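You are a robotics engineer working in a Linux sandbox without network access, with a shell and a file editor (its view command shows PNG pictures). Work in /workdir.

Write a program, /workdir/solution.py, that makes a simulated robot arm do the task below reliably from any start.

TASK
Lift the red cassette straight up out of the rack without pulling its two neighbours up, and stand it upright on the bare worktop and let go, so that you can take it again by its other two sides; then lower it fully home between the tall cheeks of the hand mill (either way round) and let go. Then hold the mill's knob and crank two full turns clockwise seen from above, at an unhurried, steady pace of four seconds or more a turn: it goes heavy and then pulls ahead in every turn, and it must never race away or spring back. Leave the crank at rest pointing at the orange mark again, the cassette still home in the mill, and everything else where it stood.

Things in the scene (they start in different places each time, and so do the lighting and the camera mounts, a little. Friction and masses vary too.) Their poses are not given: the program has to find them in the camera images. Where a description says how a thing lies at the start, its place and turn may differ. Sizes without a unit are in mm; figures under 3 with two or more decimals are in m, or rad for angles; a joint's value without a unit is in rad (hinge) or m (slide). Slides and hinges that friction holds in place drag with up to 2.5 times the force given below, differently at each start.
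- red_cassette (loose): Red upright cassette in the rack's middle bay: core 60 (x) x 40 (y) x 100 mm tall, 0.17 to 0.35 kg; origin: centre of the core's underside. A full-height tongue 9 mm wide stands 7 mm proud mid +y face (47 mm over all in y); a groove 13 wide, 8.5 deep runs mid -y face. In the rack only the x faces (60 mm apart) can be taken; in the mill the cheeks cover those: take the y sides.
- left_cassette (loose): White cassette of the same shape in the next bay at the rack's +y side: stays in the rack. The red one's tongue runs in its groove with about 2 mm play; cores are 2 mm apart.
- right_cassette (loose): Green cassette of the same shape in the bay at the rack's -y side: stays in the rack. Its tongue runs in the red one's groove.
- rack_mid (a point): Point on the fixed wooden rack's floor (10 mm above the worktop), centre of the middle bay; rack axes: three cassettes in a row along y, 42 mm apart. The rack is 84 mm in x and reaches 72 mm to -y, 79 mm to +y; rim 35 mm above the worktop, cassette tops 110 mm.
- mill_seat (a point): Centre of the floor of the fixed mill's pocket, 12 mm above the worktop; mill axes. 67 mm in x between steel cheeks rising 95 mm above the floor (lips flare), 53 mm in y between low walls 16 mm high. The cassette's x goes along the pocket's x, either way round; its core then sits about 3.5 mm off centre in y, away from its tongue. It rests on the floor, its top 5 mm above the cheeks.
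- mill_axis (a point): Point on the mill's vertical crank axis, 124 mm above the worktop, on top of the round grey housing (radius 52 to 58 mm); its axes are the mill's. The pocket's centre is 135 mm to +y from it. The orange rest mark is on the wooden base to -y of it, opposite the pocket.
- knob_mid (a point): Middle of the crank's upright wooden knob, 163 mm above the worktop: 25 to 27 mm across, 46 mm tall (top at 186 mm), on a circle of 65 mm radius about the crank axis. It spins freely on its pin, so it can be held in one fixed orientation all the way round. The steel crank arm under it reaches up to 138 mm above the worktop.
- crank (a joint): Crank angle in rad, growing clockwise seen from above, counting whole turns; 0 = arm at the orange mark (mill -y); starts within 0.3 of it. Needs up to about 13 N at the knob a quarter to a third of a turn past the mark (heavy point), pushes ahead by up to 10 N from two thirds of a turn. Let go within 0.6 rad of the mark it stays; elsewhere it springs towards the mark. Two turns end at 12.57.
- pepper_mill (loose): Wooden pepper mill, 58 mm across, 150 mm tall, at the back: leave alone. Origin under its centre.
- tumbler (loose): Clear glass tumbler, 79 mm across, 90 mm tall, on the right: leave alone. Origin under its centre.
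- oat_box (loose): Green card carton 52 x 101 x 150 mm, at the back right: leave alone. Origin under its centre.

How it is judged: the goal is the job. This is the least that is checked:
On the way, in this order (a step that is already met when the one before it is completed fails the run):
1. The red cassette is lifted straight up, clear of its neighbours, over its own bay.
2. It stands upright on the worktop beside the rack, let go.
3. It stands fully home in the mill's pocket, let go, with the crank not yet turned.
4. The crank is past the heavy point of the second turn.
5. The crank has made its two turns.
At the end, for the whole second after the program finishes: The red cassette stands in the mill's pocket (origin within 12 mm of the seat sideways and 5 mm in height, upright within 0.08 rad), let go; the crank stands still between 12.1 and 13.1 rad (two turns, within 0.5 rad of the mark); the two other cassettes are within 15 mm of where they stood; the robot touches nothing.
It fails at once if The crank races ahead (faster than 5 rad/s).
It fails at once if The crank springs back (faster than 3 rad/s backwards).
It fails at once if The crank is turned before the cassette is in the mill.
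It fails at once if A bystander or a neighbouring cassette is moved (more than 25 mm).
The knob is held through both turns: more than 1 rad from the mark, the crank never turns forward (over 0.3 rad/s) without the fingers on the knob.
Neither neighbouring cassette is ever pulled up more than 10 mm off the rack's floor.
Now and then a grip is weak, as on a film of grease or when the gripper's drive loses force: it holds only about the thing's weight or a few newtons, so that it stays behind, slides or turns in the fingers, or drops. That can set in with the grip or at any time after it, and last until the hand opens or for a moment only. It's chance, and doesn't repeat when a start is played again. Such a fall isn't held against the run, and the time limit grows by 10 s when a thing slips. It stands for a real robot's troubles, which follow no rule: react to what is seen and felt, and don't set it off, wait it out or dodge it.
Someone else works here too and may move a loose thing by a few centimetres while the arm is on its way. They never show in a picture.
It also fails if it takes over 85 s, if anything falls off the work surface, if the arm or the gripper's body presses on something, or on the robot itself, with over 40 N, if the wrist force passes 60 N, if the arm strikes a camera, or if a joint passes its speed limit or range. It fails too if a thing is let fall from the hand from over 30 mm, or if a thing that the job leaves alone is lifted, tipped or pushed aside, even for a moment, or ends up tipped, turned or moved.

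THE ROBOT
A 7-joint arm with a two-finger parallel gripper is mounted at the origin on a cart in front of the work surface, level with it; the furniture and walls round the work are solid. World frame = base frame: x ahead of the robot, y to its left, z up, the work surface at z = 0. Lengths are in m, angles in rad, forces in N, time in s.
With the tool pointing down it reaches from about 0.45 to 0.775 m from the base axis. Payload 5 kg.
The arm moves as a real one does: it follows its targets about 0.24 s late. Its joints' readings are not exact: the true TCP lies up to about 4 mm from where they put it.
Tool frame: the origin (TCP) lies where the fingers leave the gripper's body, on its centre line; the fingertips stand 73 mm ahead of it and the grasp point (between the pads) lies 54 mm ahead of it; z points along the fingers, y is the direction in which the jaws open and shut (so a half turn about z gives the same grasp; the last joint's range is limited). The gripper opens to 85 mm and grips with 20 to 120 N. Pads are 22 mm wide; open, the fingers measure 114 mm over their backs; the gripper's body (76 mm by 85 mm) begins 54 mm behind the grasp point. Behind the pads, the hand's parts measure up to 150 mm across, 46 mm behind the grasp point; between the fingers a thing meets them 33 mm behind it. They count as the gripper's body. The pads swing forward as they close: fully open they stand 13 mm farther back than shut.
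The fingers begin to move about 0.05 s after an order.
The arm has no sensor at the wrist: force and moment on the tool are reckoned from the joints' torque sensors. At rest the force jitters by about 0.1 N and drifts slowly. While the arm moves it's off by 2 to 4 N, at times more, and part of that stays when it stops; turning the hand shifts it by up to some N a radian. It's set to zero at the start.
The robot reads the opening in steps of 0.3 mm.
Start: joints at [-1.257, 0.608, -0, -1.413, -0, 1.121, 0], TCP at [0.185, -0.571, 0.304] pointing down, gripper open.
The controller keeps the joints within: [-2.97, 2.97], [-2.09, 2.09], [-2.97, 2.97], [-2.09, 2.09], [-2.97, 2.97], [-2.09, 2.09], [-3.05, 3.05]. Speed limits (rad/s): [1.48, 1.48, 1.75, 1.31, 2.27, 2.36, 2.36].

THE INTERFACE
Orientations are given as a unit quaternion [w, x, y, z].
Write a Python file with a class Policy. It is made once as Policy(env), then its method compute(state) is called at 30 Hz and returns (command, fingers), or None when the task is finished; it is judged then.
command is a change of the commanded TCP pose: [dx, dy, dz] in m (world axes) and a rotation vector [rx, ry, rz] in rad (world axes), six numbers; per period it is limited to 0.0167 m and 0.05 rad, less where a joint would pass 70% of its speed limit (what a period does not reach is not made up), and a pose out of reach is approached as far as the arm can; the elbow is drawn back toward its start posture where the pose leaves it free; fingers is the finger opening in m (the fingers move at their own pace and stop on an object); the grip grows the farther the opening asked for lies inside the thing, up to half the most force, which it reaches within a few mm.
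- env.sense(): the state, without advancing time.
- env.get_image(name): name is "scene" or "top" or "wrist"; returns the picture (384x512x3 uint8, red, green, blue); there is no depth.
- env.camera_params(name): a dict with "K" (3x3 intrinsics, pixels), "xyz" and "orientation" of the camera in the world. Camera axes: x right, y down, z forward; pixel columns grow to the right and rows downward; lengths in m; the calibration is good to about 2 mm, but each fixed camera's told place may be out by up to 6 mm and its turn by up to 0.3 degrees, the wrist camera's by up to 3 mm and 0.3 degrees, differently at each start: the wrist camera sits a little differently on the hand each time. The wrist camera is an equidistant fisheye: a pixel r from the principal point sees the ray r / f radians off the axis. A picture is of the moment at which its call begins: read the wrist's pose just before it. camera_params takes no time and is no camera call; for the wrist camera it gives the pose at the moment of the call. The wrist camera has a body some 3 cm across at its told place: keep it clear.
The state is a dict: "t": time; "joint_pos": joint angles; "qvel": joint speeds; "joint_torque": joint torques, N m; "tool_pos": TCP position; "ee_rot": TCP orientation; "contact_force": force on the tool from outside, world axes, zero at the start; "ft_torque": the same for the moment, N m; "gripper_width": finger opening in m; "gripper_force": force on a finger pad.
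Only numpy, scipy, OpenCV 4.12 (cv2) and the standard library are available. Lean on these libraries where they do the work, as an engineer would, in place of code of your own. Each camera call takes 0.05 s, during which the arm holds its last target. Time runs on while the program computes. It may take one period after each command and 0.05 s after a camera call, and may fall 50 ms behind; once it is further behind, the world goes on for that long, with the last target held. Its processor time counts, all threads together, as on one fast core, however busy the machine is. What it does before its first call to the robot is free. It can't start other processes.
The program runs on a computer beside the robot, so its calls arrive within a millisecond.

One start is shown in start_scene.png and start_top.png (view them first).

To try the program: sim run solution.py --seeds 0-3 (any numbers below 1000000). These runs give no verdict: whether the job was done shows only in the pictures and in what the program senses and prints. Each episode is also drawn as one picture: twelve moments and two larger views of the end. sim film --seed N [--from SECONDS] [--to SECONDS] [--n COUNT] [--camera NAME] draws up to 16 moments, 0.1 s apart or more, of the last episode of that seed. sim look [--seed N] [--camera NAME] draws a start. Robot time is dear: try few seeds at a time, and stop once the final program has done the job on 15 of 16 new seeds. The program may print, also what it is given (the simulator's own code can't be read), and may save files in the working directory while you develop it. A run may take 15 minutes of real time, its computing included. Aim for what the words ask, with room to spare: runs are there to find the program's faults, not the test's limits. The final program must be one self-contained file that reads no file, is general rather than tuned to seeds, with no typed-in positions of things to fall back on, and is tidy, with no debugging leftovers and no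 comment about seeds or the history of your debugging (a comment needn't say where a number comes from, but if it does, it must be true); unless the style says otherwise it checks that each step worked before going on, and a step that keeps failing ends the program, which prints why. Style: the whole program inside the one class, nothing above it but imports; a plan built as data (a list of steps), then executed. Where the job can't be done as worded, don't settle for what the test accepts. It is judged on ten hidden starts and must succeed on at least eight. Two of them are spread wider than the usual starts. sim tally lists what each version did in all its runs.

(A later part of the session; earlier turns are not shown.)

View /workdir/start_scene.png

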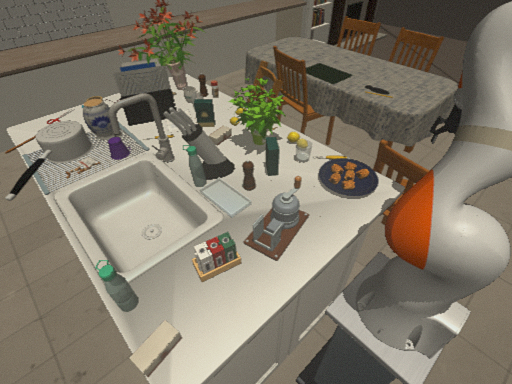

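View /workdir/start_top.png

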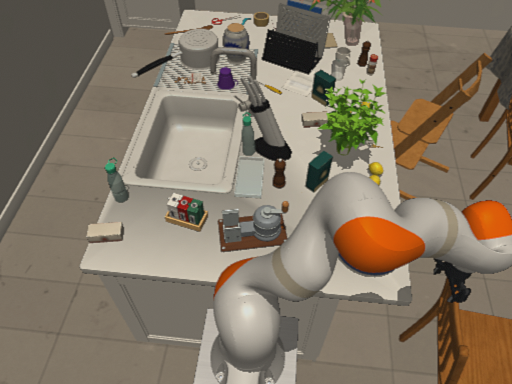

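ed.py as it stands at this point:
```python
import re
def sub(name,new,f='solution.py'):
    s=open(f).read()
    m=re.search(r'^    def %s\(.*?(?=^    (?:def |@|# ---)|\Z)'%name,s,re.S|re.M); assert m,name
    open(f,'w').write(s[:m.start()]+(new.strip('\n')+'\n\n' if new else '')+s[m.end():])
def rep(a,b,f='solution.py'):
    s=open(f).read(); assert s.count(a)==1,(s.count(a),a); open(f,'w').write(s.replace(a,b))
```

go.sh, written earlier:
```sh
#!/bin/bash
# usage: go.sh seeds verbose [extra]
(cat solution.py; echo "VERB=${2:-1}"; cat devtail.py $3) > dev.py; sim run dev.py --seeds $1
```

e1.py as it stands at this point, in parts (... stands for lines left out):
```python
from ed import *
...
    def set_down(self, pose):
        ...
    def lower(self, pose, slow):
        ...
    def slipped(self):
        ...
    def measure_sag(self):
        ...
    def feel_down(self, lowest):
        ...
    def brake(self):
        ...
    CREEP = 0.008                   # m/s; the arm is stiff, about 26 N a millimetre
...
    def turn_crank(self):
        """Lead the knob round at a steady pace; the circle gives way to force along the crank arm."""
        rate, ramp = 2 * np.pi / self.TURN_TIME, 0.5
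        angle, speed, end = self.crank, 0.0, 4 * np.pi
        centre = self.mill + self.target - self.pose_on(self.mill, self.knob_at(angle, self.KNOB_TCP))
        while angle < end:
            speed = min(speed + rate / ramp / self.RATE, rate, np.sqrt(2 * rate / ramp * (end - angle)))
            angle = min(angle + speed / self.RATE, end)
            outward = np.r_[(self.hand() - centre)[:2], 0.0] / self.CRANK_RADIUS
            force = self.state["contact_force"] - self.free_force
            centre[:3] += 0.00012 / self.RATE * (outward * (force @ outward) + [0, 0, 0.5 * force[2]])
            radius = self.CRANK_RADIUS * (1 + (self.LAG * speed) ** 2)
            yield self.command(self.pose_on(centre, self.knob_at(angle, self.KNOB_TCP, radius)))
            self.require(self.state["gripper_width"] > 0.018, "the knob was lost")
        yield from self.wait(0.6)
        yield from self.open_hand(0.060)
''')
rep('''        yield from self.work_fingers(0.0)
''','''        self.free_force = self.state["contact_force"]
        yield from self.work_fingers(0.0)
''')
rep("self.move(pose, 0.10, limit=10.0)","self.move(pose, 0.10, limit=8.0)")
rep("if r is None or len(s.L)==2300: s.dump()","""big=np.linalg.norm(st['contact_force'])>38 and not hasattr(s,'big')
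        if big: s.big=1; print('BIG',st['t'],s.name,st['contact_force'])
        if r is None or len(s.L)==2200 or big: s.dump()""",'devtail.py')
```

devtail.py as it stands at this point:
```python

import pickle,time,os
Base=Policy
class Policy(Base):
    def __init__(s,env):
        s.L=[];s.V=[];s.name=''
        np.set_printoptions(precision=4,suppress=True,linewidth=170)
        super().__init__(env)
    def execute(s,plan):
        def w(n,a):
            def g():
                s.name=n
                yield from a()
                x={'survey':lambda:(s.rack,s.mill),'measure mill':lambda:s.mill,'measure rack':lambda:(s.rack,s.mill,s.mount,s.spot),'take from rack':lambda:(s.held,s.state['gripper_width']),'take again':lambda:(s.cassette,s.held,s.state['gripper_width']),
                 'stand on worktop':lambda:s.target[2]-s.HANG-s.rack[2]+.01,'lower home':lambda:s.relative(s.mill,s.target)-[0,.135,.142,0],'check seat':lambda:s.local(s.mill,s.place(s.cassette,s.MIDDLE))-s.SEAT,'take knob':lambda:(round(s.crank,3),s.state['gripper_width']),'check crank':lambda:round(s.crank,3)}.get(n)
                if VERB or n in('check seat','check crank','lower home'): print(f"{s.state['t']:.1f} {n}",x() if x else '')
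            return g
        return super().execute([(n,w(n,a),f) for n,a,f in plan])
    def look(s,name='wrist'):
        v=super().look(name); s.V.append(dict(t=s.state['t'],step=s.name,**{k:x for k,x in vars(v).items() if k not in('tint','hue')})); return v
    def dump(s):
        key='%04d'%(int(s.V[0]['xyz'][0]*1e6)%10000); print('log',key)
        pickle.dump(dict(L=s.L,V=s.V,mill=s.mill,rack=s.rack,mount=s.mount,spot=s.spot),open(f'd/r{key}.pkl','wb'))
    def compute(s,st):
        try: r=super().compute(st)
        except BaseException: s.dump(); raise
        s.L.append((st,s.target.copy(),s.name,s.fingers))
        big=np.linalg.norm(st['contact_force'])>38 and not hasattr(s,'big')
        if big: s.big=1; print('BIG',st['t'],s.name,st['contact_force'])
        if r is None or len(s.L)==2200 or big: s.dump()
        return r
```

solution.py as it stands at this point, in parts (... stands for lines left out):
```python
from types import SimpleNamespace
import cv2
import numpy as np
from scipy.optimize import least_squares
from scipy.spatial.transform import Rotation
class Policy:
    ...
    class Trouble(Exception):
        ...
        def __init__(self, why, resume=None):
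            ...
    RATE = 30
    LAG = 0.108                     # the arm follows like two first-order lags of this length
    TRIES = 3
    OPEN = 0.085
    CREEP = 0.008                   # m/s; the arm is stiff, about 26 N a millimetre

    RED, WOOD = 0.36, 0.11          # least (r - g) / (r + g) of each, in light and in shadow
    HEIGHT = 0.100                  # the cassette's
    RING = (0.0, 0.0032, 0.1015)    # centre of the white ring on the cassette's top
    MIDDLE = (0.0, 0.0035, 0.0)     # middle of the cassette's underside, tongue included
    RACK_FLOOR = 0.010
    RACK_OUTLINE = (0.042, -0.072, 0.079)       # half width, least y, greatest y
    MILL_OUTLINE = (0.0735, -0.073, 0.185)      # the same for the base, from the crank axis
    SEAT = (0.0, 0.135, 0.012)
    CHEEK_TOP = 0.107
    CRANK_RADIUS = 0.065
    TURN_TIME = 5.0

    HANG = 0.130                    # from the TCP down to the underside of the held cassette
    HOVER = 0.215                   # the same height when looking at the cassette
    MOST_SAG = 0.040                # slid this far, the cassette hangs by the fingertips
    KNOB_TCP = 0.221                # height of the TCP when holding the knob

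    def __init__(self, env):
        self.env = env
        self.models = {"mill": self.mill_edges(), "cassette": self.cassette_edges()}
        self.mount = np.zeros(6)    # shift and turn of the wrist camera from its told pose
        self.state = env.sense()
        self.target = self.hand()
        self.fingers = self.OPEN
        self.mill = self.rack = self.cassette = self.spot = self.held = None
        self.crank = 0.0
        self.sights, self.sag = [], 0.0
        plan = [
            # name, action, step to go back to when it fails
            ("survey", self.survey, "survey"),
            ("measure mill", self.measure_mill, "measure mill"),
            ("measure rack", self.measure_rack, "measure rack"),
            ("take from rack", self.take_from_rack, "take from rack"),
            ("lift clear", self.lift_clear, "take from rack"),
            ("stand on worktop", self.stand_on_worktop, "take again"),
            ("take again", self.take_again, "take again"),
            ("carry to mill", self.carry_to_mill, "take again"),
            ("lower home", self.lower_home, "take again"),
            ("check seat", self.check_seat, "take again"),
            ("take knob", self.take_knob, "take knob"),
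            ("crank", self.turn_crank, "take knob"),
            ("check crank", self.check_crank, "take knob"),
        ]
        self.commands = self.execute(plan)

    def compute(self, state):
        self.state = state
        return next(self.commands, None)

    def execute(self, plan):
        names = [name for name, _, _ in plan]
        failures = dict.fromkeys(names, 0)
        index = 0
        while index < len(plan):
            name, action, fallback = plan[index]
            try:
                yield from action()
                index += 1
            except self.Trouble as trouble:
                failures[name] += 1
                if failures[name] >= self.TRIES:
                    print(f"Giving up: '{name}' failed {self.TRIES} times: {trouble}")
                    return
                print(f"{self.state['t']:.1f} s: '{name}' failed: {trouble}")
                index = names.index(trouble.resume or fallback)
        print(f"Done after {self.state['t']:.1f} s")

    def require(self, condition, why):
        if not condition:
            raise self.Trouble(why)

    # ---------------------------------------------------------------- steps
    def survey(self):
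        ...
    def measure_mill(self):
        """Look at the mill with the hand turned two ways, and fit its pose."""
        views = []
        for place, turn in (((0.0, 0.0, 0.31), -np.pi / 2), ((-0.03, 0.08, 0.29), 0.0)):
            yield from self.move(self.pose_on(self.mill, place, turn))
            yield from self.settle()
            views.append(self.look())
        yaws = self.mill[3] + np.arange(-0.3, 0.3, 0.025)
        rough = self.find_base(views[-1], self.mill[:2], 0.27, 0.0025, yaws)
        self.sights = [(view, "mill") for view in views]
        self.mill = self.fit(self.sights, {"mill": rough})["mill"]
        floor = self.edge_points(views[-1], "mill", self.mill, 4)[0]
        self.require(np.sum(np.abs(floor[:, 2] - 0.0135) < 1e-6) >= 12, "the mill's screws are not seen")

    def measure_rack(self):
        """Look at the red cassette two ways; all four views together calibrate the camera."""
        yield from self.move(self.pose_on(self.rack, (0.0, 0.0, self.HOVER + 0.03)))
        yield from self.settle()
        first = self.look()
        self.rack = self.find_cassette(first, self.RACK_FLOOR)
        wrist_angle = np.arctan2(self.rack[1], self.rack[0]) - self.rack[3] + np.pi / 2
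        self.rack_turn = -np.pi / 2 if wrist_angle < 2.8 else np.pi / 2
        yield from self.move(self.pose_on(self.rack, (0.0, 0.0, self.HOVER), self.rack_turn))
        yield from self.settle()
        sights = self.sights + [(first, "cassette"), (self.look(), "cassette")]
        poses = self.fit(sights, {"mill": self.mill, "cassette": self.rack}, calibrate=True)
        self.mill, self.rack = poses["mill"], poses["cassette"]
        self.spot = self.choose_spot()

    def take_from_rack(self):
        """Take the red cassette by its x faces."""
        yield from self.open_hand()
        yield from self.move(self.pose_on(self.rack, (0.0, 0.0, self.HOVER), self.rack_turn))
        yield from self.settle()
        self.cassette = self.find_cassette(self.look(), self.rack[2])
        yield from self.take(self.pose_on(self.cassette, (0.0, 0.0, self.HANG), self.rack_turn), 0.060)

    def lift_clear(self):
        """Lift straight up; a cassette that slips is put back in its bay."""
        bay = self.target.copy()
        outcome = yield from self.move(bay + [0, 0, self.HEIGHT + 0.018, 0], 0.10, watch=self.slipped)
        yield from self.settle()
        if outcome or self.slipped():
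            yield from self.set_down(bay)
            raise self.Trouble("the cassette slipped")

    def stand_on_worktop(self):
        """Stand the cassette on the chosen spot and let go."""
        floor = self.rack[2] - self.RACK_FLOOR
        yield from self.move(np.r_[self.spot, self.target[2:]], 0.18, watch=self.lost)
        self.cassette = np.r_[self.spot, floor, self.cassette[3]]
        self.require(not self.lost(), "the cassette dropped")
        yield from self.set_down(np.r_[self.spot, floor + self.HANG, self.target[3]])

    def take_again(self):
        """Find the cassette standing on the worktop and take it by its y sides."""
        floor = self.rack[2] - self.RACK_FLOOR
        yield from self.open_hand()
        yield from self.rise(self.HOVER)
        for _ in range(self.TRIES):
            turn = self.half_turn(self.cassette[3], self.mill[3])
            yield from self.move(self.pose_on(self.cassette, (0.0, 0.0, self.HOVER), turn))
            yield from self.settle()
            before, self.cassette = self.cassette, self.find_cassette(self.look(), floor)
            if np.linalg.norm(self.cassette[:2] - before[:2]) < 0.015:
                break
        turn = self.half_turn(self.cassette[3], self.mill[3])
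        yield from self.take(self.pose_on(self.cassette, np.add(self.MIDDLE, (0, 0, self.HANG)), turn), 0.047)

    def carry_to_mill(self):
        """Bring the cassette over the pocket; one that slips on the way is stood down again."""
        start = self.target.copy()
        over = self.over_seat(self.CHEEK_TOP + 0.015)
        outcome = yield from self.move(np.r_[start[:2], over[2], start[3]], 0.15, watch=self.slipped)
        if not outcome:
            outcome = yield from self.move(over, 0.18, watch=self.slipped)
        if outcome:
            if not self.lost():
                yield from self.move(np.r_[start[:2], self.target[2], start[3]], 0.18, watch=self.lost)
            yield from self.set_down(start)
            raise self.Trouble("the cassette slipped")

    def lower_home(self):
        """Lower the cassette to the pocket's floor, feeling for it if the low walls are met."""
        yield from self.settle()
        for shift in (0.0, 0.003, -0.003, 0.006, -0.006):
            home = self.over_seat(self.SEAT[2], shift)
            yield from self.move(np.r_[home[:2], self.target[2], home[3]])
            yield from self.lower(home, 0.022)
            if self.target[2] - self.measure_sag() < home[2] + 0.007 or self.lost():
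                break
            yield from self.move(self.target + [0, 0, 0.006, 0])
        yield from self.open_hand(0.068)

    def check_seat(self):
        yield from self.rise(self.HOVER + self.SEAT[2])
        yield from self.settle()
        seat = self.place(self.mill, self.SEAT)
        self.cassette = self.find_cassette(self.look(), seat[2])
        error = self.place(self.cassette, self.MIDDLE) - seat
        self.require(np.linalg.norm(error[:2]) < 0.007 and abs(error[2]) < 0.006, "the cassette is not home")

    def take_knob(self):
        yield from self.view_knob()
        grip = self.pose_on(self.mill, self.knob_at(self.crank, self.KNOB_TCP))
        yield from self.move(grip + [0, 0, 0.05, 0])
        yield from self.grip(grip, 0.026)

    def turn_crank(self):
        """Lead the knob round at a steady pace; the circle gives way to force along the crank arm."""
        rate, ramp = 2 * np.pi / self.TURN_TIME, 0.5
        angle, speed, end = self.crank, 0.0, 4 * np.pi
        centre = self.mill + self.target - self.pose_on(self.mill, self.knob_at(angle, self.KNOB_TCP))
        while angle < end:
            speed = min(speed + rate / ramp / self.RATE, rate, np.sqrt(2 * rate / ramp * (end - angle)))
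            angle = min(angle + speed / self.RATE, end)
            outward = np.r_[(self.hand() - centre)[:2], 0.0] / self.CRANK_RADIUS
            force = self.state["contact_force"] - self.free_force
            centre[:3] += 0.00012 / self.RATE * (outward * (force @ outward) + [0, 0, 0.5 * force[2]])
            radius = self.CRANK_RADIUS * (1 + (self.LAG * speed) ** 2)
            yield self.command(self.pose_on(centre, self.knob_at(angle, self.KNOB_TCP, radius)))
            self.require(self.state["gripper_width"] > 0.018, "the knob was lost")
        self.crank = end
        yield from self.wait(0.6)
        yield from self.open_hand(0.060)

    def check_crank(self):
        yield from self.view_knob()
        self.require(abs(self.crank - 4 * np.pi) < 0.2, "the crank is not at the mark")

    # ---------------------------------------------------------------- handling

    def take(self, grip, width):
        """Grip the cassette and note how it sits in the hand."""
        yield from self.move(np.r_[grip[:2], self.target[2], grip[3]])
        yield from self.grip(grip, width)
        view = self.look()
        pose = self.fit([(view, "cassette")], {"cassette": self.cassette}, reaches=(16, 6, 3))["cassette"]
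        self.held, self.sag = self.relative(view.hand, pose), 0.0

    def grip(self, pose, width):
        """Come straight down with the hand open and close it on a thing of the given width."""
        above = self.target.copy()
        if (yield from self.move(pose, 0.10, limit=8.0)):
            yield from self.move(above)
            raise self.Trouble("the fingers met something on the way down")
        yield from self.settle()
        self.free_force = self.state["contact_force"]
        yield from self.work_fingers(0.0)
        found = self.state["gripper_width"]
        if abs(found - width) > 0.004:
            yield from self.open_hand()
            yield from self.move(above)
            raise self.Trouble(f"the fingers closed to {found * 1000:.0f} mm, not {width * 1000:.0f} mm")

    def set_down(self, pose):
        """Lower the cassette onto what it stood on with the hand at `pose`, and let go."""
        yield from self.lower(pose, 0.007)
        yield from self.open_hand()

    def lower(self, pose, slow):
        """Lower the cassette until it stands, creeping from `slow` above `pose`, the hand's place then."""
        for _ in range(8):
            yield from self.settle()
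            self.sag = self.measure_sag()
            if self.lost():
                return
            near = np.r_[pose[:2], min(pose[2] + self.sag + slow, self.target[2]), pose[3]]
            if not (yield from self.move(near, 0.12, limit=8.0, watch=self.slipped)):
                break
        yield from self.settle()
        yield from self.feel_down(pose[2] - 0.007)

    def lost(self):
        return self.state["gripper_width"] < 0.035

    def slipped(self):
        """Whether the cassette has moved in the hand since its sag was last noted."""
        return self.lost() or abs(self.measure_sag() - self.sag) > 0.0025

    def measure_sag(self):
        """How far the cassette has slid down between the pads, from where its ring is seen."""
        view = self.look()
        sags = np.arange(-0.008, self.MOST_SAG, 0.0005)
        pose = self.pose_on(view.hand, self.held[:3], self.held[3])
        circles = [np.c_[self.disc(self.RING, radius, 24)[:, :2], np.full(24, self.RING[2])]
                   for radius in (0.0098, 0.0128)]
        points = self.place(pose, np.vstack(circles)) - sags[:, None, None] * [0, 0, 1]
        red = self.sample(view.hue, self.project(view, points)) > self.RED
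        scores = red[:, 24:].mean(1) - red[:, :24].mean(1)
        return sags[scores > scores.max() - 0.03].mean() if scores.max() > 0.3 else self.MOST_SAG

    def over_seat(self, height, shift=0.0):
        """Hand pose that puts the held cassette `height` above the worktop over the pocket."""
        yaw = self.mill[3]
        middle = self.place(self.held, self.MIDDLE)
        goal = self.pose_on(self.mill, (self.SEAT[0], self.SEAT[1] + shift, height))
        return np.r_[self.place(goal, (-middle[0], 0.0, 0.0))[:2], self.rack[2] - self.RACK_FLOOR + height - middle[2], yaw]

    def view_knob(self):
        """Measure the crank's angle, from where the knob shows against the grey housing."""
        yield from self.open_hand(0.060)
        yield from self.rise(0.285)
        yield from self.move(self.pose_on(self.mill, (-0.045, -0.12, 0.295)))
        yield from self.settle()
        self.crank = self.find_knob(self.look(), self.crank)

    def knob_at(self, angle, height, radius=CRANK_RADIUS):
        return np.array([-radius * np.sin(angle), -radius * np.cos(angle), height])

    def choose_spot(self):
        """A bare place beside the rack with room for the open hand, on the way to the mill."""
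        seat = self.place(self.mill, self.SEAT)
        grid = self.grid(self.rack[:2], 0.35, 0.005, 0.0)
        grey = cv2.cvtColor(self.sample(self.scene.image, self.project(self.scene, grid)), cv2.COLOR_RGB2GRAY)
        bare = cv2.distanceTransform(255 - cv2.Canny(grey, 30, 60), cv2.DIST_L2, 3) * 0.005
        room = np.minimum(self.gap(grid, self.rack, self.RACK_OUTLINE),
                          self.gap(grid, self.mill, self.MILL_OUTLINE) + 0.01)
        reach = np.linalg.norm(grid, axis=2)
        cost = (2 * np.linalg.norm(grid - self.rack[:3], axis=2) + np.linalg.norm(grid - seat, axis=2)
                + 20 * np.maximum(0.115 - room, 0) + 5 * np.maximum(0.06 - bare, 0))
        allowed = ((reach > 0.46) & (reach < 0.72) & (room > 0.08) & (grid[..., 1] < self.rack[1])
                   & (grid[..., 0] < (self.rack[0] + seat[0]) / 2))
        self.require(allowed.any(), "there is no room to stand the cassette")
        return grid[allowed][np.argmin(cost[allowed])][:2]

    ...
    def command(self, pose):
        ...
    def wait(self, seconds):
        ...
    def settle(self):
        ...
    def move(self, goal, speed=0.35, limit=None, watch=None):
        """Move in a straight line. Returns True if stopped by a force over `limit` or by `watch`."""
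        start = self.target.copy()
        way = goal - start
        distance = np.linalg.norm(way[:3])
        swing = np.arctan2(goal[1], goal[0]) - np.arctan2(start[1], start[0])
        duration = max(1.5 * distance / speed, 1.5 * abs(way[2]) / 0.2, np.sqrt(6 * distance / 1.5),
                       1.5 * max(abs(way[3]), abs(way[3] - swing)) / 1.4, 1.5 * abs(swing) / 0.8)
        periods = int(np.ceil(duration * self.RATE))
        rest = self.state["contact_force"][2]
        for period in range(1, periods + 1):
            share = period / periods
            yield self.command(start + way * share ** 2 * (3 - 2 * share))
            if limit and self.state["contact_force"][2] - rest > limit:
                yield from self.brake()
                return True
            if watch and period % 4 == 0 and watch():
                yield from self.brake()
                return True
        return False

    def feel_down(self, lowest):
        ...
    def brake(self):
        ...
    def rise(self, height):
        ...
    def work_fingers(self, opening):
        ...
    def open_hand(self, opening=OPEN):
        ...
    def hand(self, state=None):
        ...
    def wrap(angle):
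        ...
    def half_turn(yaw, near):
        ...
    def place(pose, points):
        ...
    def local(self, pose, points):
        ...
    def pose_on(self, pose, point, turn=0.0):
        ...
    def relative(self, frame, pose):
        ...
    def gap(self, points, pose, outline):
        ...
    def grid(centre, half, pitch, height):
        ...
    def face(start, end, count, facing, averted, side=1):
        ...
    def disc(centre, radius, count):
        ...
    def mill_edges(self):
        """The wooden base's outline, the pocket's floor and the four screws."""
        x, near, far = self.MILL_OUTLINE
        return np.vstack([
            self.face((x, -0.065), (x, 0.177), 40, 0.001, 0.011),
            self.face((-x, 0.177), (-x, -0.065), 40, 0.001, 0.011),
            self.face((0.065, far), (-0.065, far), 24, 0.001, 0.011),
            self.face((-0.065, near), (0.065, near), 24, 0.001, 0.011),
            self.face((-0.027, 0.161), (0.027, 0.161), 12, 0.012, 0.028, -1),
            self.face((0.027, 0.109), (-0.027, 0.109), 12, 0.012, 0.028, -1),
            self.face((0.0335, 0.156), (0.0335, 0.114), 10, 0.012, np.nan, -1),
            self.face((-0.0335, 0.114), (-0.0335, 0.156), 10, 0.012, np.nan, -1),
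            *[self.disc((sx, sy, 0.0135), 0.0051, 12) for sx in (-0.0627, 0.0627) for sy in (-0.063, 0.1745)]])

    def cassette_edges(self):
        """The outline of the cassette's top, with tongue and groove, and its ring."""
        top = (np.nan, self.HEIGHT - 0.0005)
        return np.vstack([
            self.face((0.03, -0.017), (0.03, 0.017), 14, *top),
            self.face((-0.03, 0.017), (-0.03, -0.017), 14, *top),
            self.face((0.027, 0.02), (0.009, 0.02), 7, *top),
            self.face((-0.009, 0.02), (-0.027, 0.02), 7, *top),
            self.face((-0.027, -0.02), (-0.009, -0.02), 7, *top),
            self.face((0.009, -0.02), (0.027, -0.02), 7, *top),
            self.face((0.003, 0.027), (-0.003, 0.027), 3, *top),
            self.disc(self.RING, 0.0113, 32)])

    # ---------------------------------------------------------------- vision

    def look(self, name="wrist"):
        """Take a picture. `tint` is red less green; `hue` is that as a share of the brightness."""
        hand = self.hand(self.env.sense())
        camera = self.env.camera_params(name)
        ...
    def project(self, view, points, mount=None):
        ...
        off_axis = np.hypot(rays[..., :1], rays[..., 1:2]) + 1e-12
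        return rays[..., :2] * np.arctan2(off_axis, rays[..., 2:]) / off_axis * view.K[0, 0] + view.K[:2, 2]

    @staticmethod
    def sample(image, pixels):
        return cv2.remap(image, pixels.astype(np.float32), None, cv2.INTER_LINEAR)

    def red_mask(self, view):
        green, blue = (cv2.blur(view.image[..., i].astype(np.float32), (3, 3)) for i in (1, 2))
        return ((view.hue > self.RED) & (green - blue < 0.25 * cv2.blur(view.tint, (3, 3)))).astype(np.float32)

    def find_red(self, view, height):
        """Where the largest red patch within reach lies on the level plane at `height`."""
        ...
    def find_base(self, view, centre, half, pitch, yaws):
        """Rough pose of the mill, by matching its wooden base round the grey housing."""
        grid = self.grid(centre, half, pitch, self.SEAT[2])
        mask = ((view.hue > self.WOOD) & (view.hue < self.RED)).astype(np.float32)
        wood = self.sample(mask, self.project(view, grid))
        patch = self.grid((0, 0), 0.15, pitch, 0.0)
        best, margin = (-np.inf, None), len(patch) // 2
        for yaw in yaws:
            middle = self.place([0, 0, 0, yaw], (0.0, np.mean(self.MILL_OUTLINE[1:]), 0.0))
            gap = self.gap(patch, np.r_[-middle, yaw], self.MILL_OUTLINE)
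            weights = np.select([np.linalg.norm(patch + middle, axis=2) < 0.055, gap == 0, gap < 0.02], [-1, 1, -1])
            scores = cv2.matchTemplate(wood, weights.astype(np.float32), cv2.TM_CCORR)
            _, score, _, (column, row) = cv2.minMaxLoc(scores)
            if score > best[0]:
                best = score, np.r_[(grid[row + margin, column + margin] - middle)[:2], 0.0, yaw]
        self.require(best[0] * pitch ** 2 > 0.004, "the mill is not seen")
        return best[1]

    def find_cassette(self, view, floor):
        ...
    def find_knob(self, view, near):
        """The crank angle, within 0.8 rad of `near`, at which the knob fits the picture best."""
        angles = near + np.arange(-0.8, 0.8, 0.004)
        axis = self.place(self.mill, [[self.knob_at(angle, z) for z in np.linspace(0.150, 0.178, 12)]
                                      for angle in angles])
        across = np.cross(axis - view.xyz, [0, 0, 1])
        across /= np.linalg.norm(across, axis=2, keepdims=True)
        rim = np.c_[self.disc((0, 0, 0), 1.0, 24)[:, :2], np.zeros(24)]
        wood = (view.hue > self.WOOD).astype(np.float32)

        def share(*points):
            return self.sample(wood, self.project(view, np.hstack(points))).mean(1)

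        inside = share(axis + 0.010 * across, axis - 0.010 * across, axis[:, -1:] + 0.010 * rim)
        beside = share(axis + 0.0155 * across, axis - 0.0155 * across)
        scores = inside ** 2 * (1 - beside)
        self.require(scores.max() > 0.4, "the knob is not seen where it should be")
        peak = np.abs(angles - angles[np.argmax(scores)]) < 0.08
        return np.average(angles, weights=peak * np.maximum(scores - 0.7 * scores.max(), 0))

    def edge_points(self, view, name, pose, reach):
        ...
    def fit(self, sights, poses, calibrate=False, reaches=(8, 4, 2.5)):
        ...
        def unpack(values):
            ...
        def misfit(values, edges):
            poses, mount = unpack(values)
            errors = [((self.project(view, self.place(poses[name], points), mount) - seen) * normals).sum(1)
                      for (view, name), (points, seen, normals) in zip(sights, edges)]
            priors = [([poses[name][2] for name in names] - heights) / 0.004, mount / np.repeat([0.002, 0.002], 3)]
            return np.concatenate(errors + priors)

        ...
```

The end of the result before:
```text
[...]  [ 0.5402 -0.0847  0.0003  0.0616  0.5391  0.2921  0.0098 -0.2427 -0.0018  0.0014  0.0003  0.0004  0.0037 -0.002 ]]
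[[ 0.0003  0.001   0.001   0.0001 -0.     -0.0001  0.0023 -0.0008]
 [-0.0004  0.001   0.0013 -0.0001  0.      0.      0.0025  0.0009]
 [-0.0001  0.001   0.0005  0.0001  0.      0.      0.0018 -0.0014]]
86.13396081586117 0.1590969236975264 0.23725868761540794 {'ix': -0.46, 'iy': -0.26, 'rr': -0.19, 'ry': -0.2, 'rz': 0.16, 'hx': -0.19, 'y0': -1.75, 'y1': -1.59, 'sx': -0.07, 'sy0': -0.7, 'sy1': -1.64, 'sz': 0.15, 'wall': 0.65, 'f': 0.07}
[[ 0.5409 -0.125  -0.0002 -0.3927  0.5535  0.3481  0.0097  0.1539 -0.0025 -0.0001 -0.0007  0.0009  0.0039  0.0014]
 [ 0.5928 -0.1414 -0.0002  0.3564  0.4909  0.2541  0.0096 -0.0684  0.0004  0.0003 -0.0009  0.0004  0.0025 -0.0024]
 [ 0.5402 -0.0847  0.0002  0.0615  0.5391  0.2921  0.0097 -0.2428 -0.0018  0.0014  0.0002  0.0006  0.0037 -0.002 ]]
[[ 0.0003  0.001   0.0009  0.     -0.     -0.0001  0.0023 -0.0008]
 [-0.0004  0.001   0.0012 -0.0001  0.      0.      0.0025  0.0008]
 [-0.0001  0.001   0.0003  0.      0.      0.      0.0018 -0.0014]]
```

```bash
cd /workdir; cat > e3.py <<'E'
from ed import *
rep("(0.0, 0.0032, 0.1015)","(0.0, 0.003, 0.1016) ")
rep("(0.0735, -0.073, 0.185)      #","(0.0733, -0.0748, 0.1834)    #")
rep("""            self.face((-0.027, 0.161), (0.027, 0.161), 12,""","""            self.face((-0.027, 0.1615), (0.027, 0.1615), 12,""")
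rep("(0.027, 0.109), (-0.027, 0.109)","(0.027, 0.1085), (-0.027, 0.1085)")
rep("""*[self.disc((sx, sy, 0.0135), 0.0051, 12) for sx in (-0.0627, 0.0627) for sy in (-0.063, 0.1745)]])""",
"""*[self.disc((sx, sy, self.SCREW_TOP), 0.0051, 12)
              for sx in (-0.0626, 0.0626) for sy in (-0.0637, 0.1729)]])""")
rep("""        floor = self.edge_points(views[-1], "mill", self.mill, 4)[0]
        self.require(np.sum(np.abs(floor[:, 2] - 0.0135) < 1e-6) >= 12,""","""        found = np.vstack([self.edge_points(view, "mill", self.mill, 4)[0] for view in views])
        self.require(np.sum(found[:, 2] == self.SCREW_TOP) >= 18,""")
rep("    CHEEK_TOP =","    SCREW_TOP = 0.0137\n    CHEEK_TOP =")
rep("np.repeat([0.002, 0.002], 3)","np.repeat([0.002, 0.003], 3)")
sub('cassette_edges','''
    def cassette_edges(self):
        """The outline of the cassette's top, inside its rounded edges, and its ring."""
        x, y, top = 0.0295, 0.0197, (np.nan, self.HEIGHT - 0.0005)
        return np.vstack([
            self.face((x, -0.017), (x, 0.017), 14, *top),
            self.face((-x, 0.017), (-x, -0.017), 14, *top),
            self.face((0.027, y), (0.009, y), 7, *top),
            self.face((-0.009, y), (-0.027, y), 7, *top),
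            self.face((-0.027, -y), (-0.009, -y), 7, *top),
            self.face((0.009, -y), (0.027, -y), 7, *top),
            self.face((0.003, y + 0.007), (-0.003, y + 0.007), 3, *top),
            self.disc(self.RING, 0.0111, 32)])
''')
sub('find_cassette','''
    def find_cassette(self, view, *floors):
        """Pose of the red cassette, standing upright on a surface at about one of the heights `floors`."""
        red, pitch = self.red_mask(view), 0.001
        radius = np.linalg.norm(self.grid((0, 0), 0.015, pitch, 0.0), axis=2)
        hole, rim = radius < 0.0105, (radius > 0.012) & (radius < 0.0145)
        template = (rim / rim.sum() - hole / hole.sum()).astype(np.float32)
        matches = []
        for top in np.add(floors, self.RING[2]):
            grid = self.grid(self.find_red(view, top), 0.09, pitch, top)
            scores = cv2.matchTemplate(self.sample(red, self.project(view, grid)), template, cv2.TM_CCORR)
            _, score, _, (column, row) = cv2.minMaxLoc(scores)
            matches.append((score, grid[row + len(radius) // 2, column + len(radius) // 2]))
        score, ring = max(matches, key=lambda match: match[0])
        self.require(score > 0.8, "the cassette is not seen standing upright")

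        model = self.models["cassette"]
        pairs = [np.c_[model[:, :2] + step * model[:, 2:4] * model[:, 6:], model[:, 5]] for step in (-0.002, 0.002)]
        poses = [np.r_[ring - self.place([0, 0, 0, yaw], self.RING), yaw] for yaw in np.arange(-np.pi, np.pi, 0.04)]
        points = np.concatenate([self.place(pose, pairs) for pose in poses])
        shares = self.sample(red, self.project(view, points)).mean(1)
        pose = poses[np.argmax(shares[::2] - shares[1::2])]
        return self.fit([(view, "cassette")], {"cassette": pose}, reaches=(6, 4, 2.5))["cassette"]

    def ring_scores(self, view, pose, drops):
        """How well the ring is seen, from 0 to 1, if the cassette is lower than `pose` by each of `drops`."""
        circles = [self.disc(self.RING, radius, 24)[:, [0, 1, 4]] for radius in (0.0096, 0.0126)]
        points = self.place(pose, np.vstack(circles)) - np.reshape(drops, (-1, 1, 1)) * [0, 0, 1]
        red = self.sample(view.hue, self.project(view, points)) > self.RED
        return red[:, 24:].mean(1) - red[:, :24].mean(1)
''')
sub('measure_sag','''
    def measure_sag(self):
        """How far the cassette has slid down between the pads, from where its ring is seen."""
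        view = self.look()
        sags = np.arange(-0.008, self.MOST_SAG, 0.0005)
        scores = self.ring_scores(view, self.pose_on(view.hand, self.held[:3], self.held[3]), sags)
        return sags[scores > scores.max() - 0.03].mean() if scores.max() > 0.3 else self.MOST_SAG

    def displaced(self):
        """Whether the cassette has left the place where it was last seen standing."""
        return self.ring_scores(self.look(), self.cassette, [-0.003, 0.0, 0.003]).max() < 0.35

    def weak(self):
        return self.state["gripper_force"] < self.FIRM

    def insecure(self):
        return self.weak() or self.slipped()
''')
rep("    CREEP =","    FIRM = 35.0                     # least force on a pad in a sound grip\n    CREEP =")
rep('''            try:
                yield from action()
                index += 1
''','''            try:
                onward = yield from action()
                index = names.index(onward) if onward else index + 1
''')
rep("if failures[name] >= self.TRIES:","if failures[name] == self.TRIES:")
rep("    TRIES = 3","    TRIES = 4")
sub('lift_clear','''
    def lift_clear(self):
        """Lift straight up; a cassette that is not held securely is put back."""
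        start = self.target.copy()
        clear = max(self.rack[2] + self.HEIGHT, self.cassette[2]) + 0.016 + self.HANG
        stopped = yield from self.move(np.r_[start[:2], clear, start[3]], 0.11, watch=self.insecure)
        if not stopped:
            yield from self.settle(0.005)
        if stopped or self.insecure():
            yield from self.set_down(start)
            raise self.Trouble("the grip on the cassette failed")
''')
sub('stand_on_worktop','''
    def stand_on_worktop(self):
        """Stand the cassette on the chosen spot and let go."""
        yield from self.move(np.r_[self.spot, self.target[2:]], 0.18, watch=self.lost)
        yield from self.set_down(np.r_[self.spot, self.floor - self.held[2], self.target[3]])
''')
sub('take_again','''
    def take_again(self):
        """Take the standing cassette by its y sides."""
        turn = self.half_turn(self.cassette[3], self.mill[3])
        yield from self.take(self.MIDDLE, turn, 0.047)
''')
sub('take_from_rack','''
    def take_from_rack(self):
        """Take the red cassette by its x faces."""
        turn = self.rack[3] + self.rack_turn - self.cassette[3]
        yield from self.take((0.0, 0.0, 0.0), np.pi / 2 + self.half_turn(np.pi / 2, turn), 0.060)
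''')
rep('''        self.spot = self.choose_spot()
''','''        self.cassette, self.floor = self.rack, self.rack[2] - self.RACK_FLOOR
        self.spot = self.choose_spot()
''')
rep("self.rack[2] - self.RACK_FLOOR + height","self.floor + height")
sub('take','''
    def take(self, point, turn, width):
        """Look at the cassette from above, grip it over `point` and note how it sits in the hand."""
        yield from self.open_hand()
        yield from self.rise(self.cassette[2] + self.HOVER)
        yield from self.move(self.pose_on(self.cassette, np.add(point, (0, 0, self.HOVER)), turn))
        yield from self.settle()
        before, self.cassette = self.cassette, self.find_cassette(self.look(), self.cassette[2])
        self.cassette[3] = before[3] + self.wrap(self.cassette[3] - before[3])
        self.require(np.linalg.norm(self.cassette[:2] - before[:2]) < 0.015, "the cassette has been moved")
        grip = self.pose_on(self.cassette, np.add(point, (0, 0, self.HANG)), turn)
        yield from self.move(np.r_[grip[:2], self.target[2], grip[3]])
        yield from self.grip(grip, width, self.displaced)
        view = self.look()
        pose = self.fit([(view, "cassette")], {"cassette": self.cassette}, reaches=(16, 6, 3))["cassette"]
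        self.held, self.sag = self.relative(view.hand, pose), 0.0
''')
rep('''    def grip(self, pose, width):''','''    def grip(self, pose, width, watch=None):''')
rep('''self.move(pose, 0.10, limit=8.0)):
            yield from self.move(above)
            raise self.Trouble("the fingers met something on the way down")''','''self.move(pose, 0.10, limit=8.0, watch=watch)):
            yield from self.move(above)
            raise self.Trouble("the way down is not clear")''')
sub('set_down','''
    def set_down(self, pose):
        """Lower the cassette onto what it stands on with the hand at `pose`, and let go."""
        yield from self.lower(pose, 0.006)
        yield from self.let_go(self.OPEN)

    def let_go(self, opening):
        dropped = self.lost()
        yield from self.open_hand(opening)
        self.cassette = self.pose_on(self.target, self.held[:3] - [0, 0, self.sag], self.held[3])
        self.require(not dropped, "the cassette dropped")
''')
sub('lower','''
    def lower(self, pose, slow):
        """Lower the cassette until it stands, creeping from `slow` above `pose`, the hand's place then."""
        for _ in range(8):
            self.sag = self.measure_sag()
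            near = np.r_[pose[:2], min(pose[2] + self.sag + slow, self.target[2]), pose[3]]
            if self.lost() or not (yield from self.move(near, 0.12, limit=8.0, watch=self.slipped)):
                break
        yield from self.settle(0.002)
        yield from self.feel_down(pose[2] - 0.005)
        self.sag = self.measure_sag()
''')
sub('carry_to_mill','''
    def carry_to_mill(self):
        """Bring the cassette over the pocket; if it is not held securely, stand it down on the way."""
        start, over = self.target.copy(), self.over_seat(self.CHEEK_TOP + 0.015)
        if not ((yield from self.move(np.r_[start[:2], over[2], start[3]], 0.15, watch=self.insecure))
                or (yield from self.move(over, 0.18, watch=self.insecure))):
            return
        if np.linalg.norm((over - self.hand())[:2]) < 0.04 and self.measure_sag() < 0.010 and not self.lost():
            yield from self.move(over, 0.18)
            return
        way_back = np.linspace(np.r_[self.target[:2], start[2:]], start, 30)
        place = next((pose for pose in way_back if self.room(pose[:3]) > 0.08), start)
        place[3] = self.target[3]
        if not self.lost():
            yield from self.move(np.r_[place[:2], self.target[2:]], 0.18, watch=self.lost)
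        yield from self.set_down(place)
        raise self.Trouble("the grip on the cassette failed", "take again")
''')
rep('''            if self.target[2] - self.measure_sag() < home[2] + 0.007 or self.lost():
                break
            yield from self.move(self.target + [0, 0, 0.006, 0])
        yield from self.open_hand(0.068)''','''            if self.target[2] - self.sag < home[2] + 0.008 or self.lost():
                break
            yield from self.move(self.target + [0, 0, 0.005, 0])
        yield from self.let_go(0.068)''')
sub('turn_crank','''
    def turn_crank(self):
        """Lead the knob round at a steady pace; the circle gives way to force along the crank arm.

        The jaws close along the mill's y, so a pad bears the load squarely where the spring is
        strong. A grip that weakens is renewed at the mark or opposite it, where the crank rests.
        """
        rate, ramp = 2 * np.pi / self.TURN_TIME, 0.4
        angle, speed, end = self.crank, 0.0, 4 * np.pi
        centre = self.mill + self.target - self.pose_on(self.mill, self.knob_at(angle, self.KNOB_TCP))
        while angle < end:
            speed = min(speed + rate / ramp / self.RATE, rate, np.sqrt(2 * rate / ramp * (end - angle)))
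            angle = min(angle + speed / self.RATE, end)
            outward = np.r_[(self.hand() - centre)[:2], 0.0] / self.CRANK_RADIUS
            force = self.state["contact_force"] - self.free_force
            centre[:3] += self.GIVE / self.RATE * (outward * (force @ outward) + [0, 0, force[2] / 2])
            radius = self.CRANK_RADIUS * (1 + (self.LAG * speed) ** 2)
            yield self.command(self.pose_on(centre, self.knob_at(angle, self.KNOB_TCP, radius)))
            self.crank = angle - 2 * self.LAG * speed
            if self.state["gripper_width"] < 0.018:
                break
            if self.weak():
                rest = np.pi * np.ceil((angle - 0.3) / np.pi)
                end = min(end, max(rest - 0.25, angle))
        yield from self.settle(0.002)
        held = self.state["gripper_width"] > 0.018
        yield from self.open_hand(0.060)
        self.require(held, "the knob was lost")
        self.crank = end
        self.require(end == 4 * np.pi, "the grip on the knob weakened")
''')
rep("    TURN_TIME = 5.0\n","    TURN_TIME = 5.0\n    GIVE = 0.00012                  # m/s a newton, while cranking\n")
sub('view_knob','''
    def view_knob(self):
        """Measure the crank's angle, from where the knob shows against the grey housing."""
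        yield from self.open_hand(0.060)
        yield from self.rise(0.285)
        yield from self.move(self.pose_on(self.mill, self.knob_at(self.crank, 0.295, 0.12) - [0.05, 0, 0]))
        yield from self.settle()
        self.crank = self.find_knob(self.look(), self.crank)

    def room(self, points):
        """Level distance from points to the rack and to what stands on the mill's base."""
        return np.minimum(self.gap(points, self.rack, self.RACK_OUTLINE),
                          self.gap(points, self.mill, self.MILL_OUTLINE) + 0.01)
''')
rep('''        room = np.minimum(self.gap(grid, self.rack, self.RACK_OUTLINE),
                          self.gap(grid, self.mill, self.MILL_OUTLINE) + 0.01)
        reach = np.linalg.norm(grid, axis=2)''','''        room, reach = self.room(grid), np.linalg.norm(grid, axis=2)''')
rep('''        wood = (view.hue > self.WOOD).astype(np.float32)
''','''        wood = self.wood_mask(view)
''')
rep('''        mask = ((view.hue > self.WOOD) & (view.hue < self.RED)).astype(np.float32)
        wood = self.sample(mask, self''','''        wood = self.sample(self.wood_mask(view), self''')
rep('''    def red_mask(''','''    def wood_mask(self, view):
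        return ((view.hue > self.WOOD) & (view.hue < self.RED)).astype(np.float32)

    def red_mask(''')
sub('settle','''
    def settle(self, within=0.001):
        """Wait until the arm has caught up with its target; if it never does, go on from where it is."""
        for _ in range(self.RATE):
            error = self.hand() - self.target
            if np.linalg.norm(error[:3]) < within and abs(self.wrap(error[3])) < 0.008:
                return
            yield self.command(self.target)
        self.target = self.target + np.r_[error[:3], self.wrap(error[3])]
''')
rep('''    def take_knob(self):''','''    def find_again(self):
        """Look from high up for where the cassette has got to, and go on from there."""
        yield from self.open_hand(0.068)
        yield from self.rise(0.32)
        yield from self.settle()
        self.cassette = self.find_cassette(self.look(), *(self.floor + np.array([0.0, 0.012, 0.028, 0.11])))
        if self.gap(self.cassette[:3], self.rack, self.RACK_OUTLINE) < 0.03:
            return "take from rack"
        return "check seat" if self.seated() else "take again"

    def take_knob(self):''')
sub('check_seat','''
    def check_seat(self):
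        yield from self.rise(self.HOVER + self.SEAT[2])
        yield from self.settle()
        self.cassette = self.find_cassette(self.look(), self.floor + self.SEAT[2])
        self.require(self.seated(), "the cassette is not home")
''')
rep('''    def lost(self):''','''    def seated(self):
        error = self.local(self.mill, self.place(self.cassette, self.MIDDLE)) - self.SEAT
        return np.abs(error).max() < 0.007

    def lost(self):''')
s=open('solution.py').read()
a=s.index('        plan = [');b=s.index('        self.commands')
s=s[:a]+'''        plan = [
            # name, action, the next step, and the next step if it fails
            ("survey", self.survey, "measure mill", "survey"),
            ("measure mill", self.measure_mill, "measure rack", "measure mill"),
            ("measure rack", self.measure_rack, "take from rack", "measure rack"),
            ("take from rack", self.take_from_rack, "lift clear", "find again"),
            ("lift clear", self.lift_clear, "stand on worktop", "find again"),
            ("stand on worktop", self.stand_on_worktop, "take again", "find again"),
            ("take again", self.take_again, "carry to mill", "find again"),
            ("carry to mill", self.carry_to_mill, "lower home", "find again"),
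            ("lower home", self.lower_home, "check seat", "find again"),
            ("check seat", self.check_seat, "take knob", "find again"),
            ("take knob", self.take_knob, "crank", "take knob"),
            ("crank", self.turn_crank, "check crank", "take knob"),
            ("check crank", self.check_crank, None, "take knob"),
            ("find again", self.find_again, "take again", "find again"),
        ]
'''+s[b:]
open('solution.py','w').write(s)
sub('execute','''
    def execute(self, plan):
        steps = {name: rest for name, *rest in plan}
        failures = dict.fromkeys(steps, 0)
        name = plan[0][0]
        while name:
            action, onward, fallback = steps[name]
            try:
                name = (yield from action()) or onward
            except self.Trouble as trouble:
                failures[name] += 1
                print(f"{self.state['t']:.1f} s: '{name}' failed: {trouble}")
                if failures[name] == self.TRIES:
                    print(f"Giving up: '{name}' has failed {self.TRIES} times")
                    return
                name = trouble.resume or fallback
        print(f"Done after {self.state['t']:.1f} s")
''')
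rep('''            raise self.Trouble("the grip on the cassette failed")''','''            raise self.Trouble("the grip on the cassette failed", "take from rack")''')
rep('''            if watch and period % 4 == 0 and watch():''','''            if watch and (period % 4 == 0 or (self.fingers == 0 and self.lost())) and watch():''')
f='devtail.py'
rep("                yield from a()\n","                r=yield from a()\n",f)
rep("x() if x else '')\n","x() if x else '')\n                return r\n",f)
rep("[(n,w(n,a),f) for n,a,f in plan]","[(n,w(n,a),o,f) for n,a,o,f in plan]",f)
rep("if k not in('tint','hue')}))","if k not in('tint','hue','image')},image=v.image))",f)
rep("V=s.V,","V=s.V[:8]+s.V[8:][-90:],",f)
rep("st['contact_force'])>38","st['contact_force'])>48",f)
rep("        s.L.append(","""        wk=s.fingers==0 and s.name not in('take from rack','take again','take knob') and st['gripper_force']<40
        if wk!=getattr(s,'wk',False): print(f"   {st['t']:.2f} weak={wk} {s.name} g{st['gripper_force']:.0f} w{st['gripper_width']*1e3:.1f} z{st['tool_pos'][2]:.3f} sag{s.sag*1e3:.1f}")
        s.wk=wk
        s.L.append(""",f)
E
python3 e3.py; rm d/r*; ./go.sh 4-7 1
```

```text
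seed 4: ran (54.35 s)
  peaks (forces smoothed over 0.04 s; joint_speed as a share of its limit): {'wrist_N': 26.58, 'joint_speed': 0.51}
  printed:
    0.0 survey (array([0.5772, 0.3496, 0.01  , 0.    ]), array([ 0.5629, -0.0965,  0.    , -0.32  ]))
    5.3 measure mill [ 0.5618 -0.1021 -0.0041 -0.3403]
    9.8 measure rack (array([ 0.5642,  0.3503,  0.0058, -0.2331]), array([ 0.5626, -0.1011, -0.0034, -0.3394]), array([-0.0011,  0.0013,  0.0003, -0.0004,  0.0002,  0.0003]), array([0.4842, 0.1753]))
    12.6 take from rack (array([ 0.0006, -0.0003, -0.1297,  1.5683]), 0.059501)
    14.8 lift clear 
    20.2 stand on worktop 0.0005345505698856803
    25.6 take again (array([ 0.484 ,  0.1754, -0.0049, -0.2321]), array([ 0.0009, -0.0038, -0.1293,  0.0038]), 0.046046000000000004)
    29.5 carry to mill 
    35.0 lower home [-0.0009  0.     -0.001   0.    ]
    36.2 check seat [-0.0004 -0.0001 -0.0002]
    40.5 take knob (np.float64(0.227), 0.024817)
    51.4 crank 
    53.0 check crank 12.53
    Done after 53.0 s
    log 6561
seed 5: ran (55.73 s, 0.07 s of it while the program computed)
  peaks (forces smoothed over 0.04 s; joint_speed as a share of its limit): {'wrist_N': 27.46, 'joint_speed': 0.51}
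  printed:
    0.0 survey (array([0.5625, 0.313 , 0.01  , 0.    ]), array([ 0.5563, -0.0636,  0.    , -0.16  ]))
    5.4 measure mill [ 0.5506 -0.0736 -0.0031 -0.1812]
    9.7 measure rack (array([ 0.5566,  0.3124,  0.0071, -0.329 ]), array([ 0.5529, -0.0717, -0.0023, -0.1808]), array([-0.0019,  0.003 ,  0.0004, -0.0001, -0.0002,  0.0001]), array([0.3866, 0.3024]))
    12.6 take from rack (array([ 0.0004, -0.0001, -0.1296,  1.5683]), 0.059501)
    14.9 lift clear 
    20.0 stand on worktop 0.0005155478619241691
    25.4 take again (array([ 0.3864,  0.3027, -0.0034, -0.3245]), array([ 0.0006, -0.0036, -0.1294, -0.0015]), 0.046046000000000004)
    30.6 carry to mill 
    36.1 lower home [-0.0006  0.     -0.0007  0.    ]
    37.2 check seat [-0.0001 -0.0002 -0.    ]
    41.6 take knob (np.float64(-0.036), 0.024817)
    52.7 crank 
    54.3 check crank 12.526
    Done after 54.3 s
    log 2087
seed 6: ran (62.15 s)
  peaks (forces smoothed over 0.04 s; joint_speed as a share of its limit): {'wrist_N': 18.16, 'joint_speed': 0.51}
  printed:
    0.0 survey (array([0.4462, 0.4212, 0.01  , 0.    ]), array([ 0.6557, -0.1941,  0.    , -0.08  ]))
    5.3 measure mill [ 0.6467 -0.2026  0.0007 -0.107 ]
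    10.4 measure rack (array([ 0.4304,  0.4188,  0.0101, -0.1245]), array([ 0.6479, -0.2016,  0.0012, -0.1056]), array([-0.0023,  0.0006,  0.0001, -0.0002,  0.0016,  0.0005]), array([0.5304, 0.2488]))
    13.2 take from rack (array([ 0.0008, -0.0001, -0.1291,  1.5689]), 0.059501)
    15.5 lift clear 
    20.9 stand on worktop 0.00022207136527994942
    26.2 take again (array([ 0.5305,  0.2488, -0.0001, -0.1222]), array([ 0.0008, -0.0036, -0.1297,  0.0004]), 0.046046000000000004)
       26.42 weak=True carry to mill g26 w46.6 z0.130 sag0.0
       27.23 weak=False carry to mill g12 w46.9 z0.127 sag-4.0
    27.8 s: 'carry to mill' failed: the grip on the cassette failed
    31.4 take again (array([ 0.5306,  0.2486, -0.    , -0.1194]), array([ 0.0008, -0.0036, -0.1296,  0.0011]), 0.046046000000000004)
    37.1 carry to mill 
    42.5 lower home [-0.0008  0.     -0.0008  0.    ]
    43.7 check seat [-0.0003 -0.     -0.0004]
    48.1 take knob (np.float64(-0.056), 0.024518)
    59.2 crank 
    60.8 check crank 12.523
    Done after 60.8 s
    log 2910
seed 7: ran (54.28 s)
  peaks (forces smoothed over 0.04 s; joint_speed as a share of its limit): {'wrist_N': 24.71, 'joint_speed': 0.5}
  printed:
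    0.0 survey (array([0.4095, 0.3974, 0.01  , 0.    ]), array([ 0.5363, -0.0536,  0.    , -0.16  ]))
    5.4 measure mill [ 0.5401 -0.0631 -0.0002 -0.2246]
    9.5 measure rack (array([0.403 , 0.3981, 0.0088, 0.2193]), array([ 0.5405, -0.0627, -0.0003, -0.2235]), array([-0.    ,  0.001 ,  0.0002,  0.0018, -0.0015, -0.0006]), array([0.438 , 0.2131]))
    12.1 take from rack (array([ 0.0002, -0.0002, -0.1304,  1.5698]), 0.059501)
    14.4 lift clear 
    19.6 stand on worktop 0.0012248100982684348
    25.0 take again (array([ 0.438 ,  0.2133, -0.0014,  0.2183]), array([ 0.0008, -0.0037, -0.1297,  0.0016]), 0.046046000000000004)
    29.0 carry to mill 
    34.5 lower home [-0.0008 -0.     -0.0007  0.    ]
    35.6 check seat [-0.0003 -0.0001  0.    ]
    40.1 take knob (np.float64(-0.253), 0.024518)
    51.3 crank 
    52.9 check crank 12.53
    Done after 52.9 s
    log 1254
seed 4 drawn, picture: /workdir/pics/film_13_4.png
seed 5 drawn, picture: /workdir/pics/film_13_5.png
seed 6 drawn, picture: /workdir/pics/film_13_6.png
seed 7 drawn, picture: /workdir/pics/film_13_7.png
4 run
```

View /workdir/pics/film_13_6.png

```bash
cd /workdir; rm d/r*; ./go.sh 8-15 0 | grep -v drawn
```

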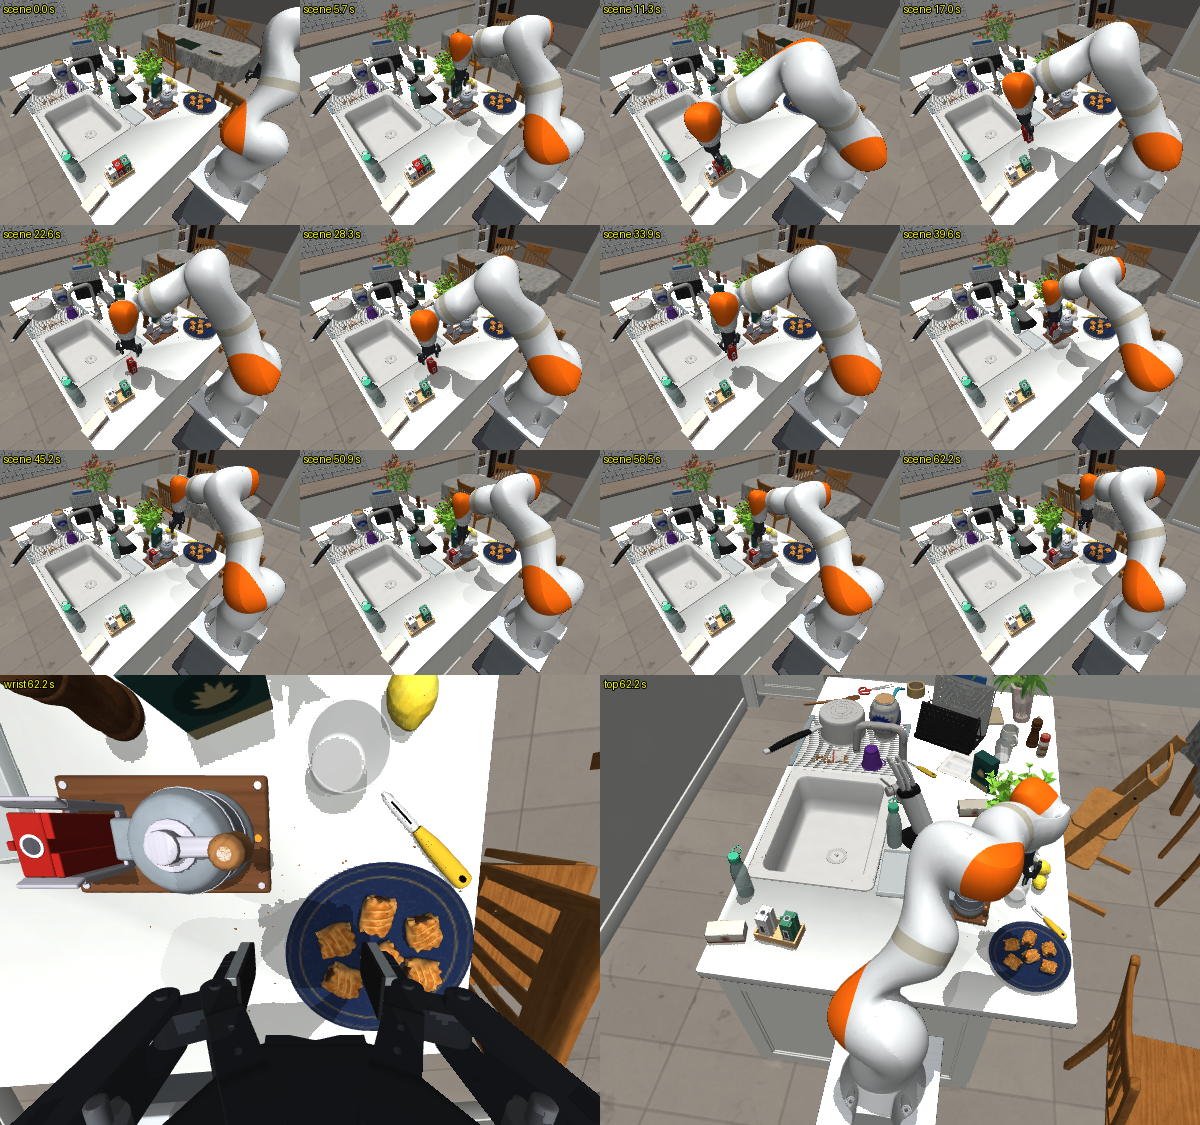

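```text
seed 8: ran (23.62 s)
  peaks (forces smoothed over 0.04 s; joint_speed as a share of its limit): {'wrist_N': 1.47, 'joint_speed': 0.5}
  printed:
    9.4 s: 'measure rack' failed: there is no room to stand the cassette
    13.7 s: 'measure rack' failed: there is no room to stand the cassette
    18.0 s: 'measure rack' failed: there is no room to stand the cassette
    22.3 s: 'measure rack' failed: there is no room to stand the cassette
    Giving up: 'measure rack' has failed 4 times
    log 0313
seed 9: ran (23.22 s)
  peaks (forces smoothed over 0.04 s; joint_speed as a share of its limit): {'wrist_N': 1.41, 'joint_speed': 0.5}
  printed:
    9.0 s: 'measure rack' failed: too few edges are seen
    13.3 s: 'measure rack' failed: too few edges are seen
    17.6 s: 'measure rack' failed: too few edges are seen
    21.9 s: 'measure rack' failed: too few edges are seen
    Giving up: 'measure rack' has failed 4 times
    log 1722
seed 10: ran (54.76 s, 0.12 s of it while the program computed)
  peaks (forces smoothed over 0.04 s; joint_speed as a share of its limit): {'wrist_N': 16.35, 'joint_speed': 0.5}
  printed:
    35.2 lower home [-0.0009 -0.     -0.0007  0.    ]
    36.4 check seat [-0.0003 -0.0001  0.0001]
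    53.3 check crank 12.53
    Done after 53.3 s
    log 2020
seed 11: ran (55.05 s)
  peaks (forces smoothed over 0.04 s; joint_speed as a share of its limit): {'wrist_N': 26.8, 'joint_speed': 0.5}
  printed:
    35.3 lower home [-0.0007 -0.     -0.0011  0.    ]
    36.4 check seat [ 0.     -0.0002 -0.    ]
    53.7 check crank 12.518
    Done after 53.7 s
    log 2488
seed 12: ran (54.47 s, 0.08 s of it while the program computed)
  peaks (forces smoothed over 0.04 s; joint_speed as a share of its limit): {'wrist_N': 26.69, 'joint_speed': 0.5}
  printed:
    34.9 lower home [-0.0006  0.     -0.0004  0.    ]
    36.1 check seat [-0.0002 -0.0001 -0.0002]
    53.0 check crank 12.527
    Done after 53.0 s
    log 1468
seed 13: ran (53.77 s)
  peaks (forces smoothed over 0.04 s; joint_speed as a share of its limit): {'wrist_N': 29.09, 'joint_speed': 0.51}
  printed:
    34.3 lower home [-0.0005  0.     -0.0006  0.    ]
    35.5 check seat [-0.     -0.0002 -0.0002]
    52.4 check crank 12.528
    Done after 52.4 s
    log 9640
seed 14: ran (8.88 s)
  peaks (forces smoothed over 0.04 s; joint_speed as a share of its limit): {'wrist_N': 1.29, 'joint_speed': 0.49}
  printed:
    7.4 s: 'measure rack' failed: the cassette is not seen standing upright
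    7.4 s: 'measure rack' failed: the cassette is not seen standing upright
    7.4 s: 'measure rack' failed: the cassette is not seen standing upright
    7.4 s: 'measure rack' failed: the cassette is not seen standing upright
    Giving up: 'measure rack' has failed 4 times
    log 0786
seed 15: ran (23.38 s)
  peaks (forces smoothed over 0.04 s; joint_speed as a share of its limit): {'wrist_N': 1.65, 'joint_speed': 0.51}
  printed:
    9.1 s: 'measure rack' failed: there is no room to stand the cassette
    13.4 s: 'measure rack' failed: there is no room to stand the cassette
    17.7 s: 'measure rack' failed: there is no room to stand the cassette
    22.0 s: 'measure rack' failed: there is no room to stand the cassette
    Giving up: 'measure rack' has failed 4 times
    log 6605
8 run
```

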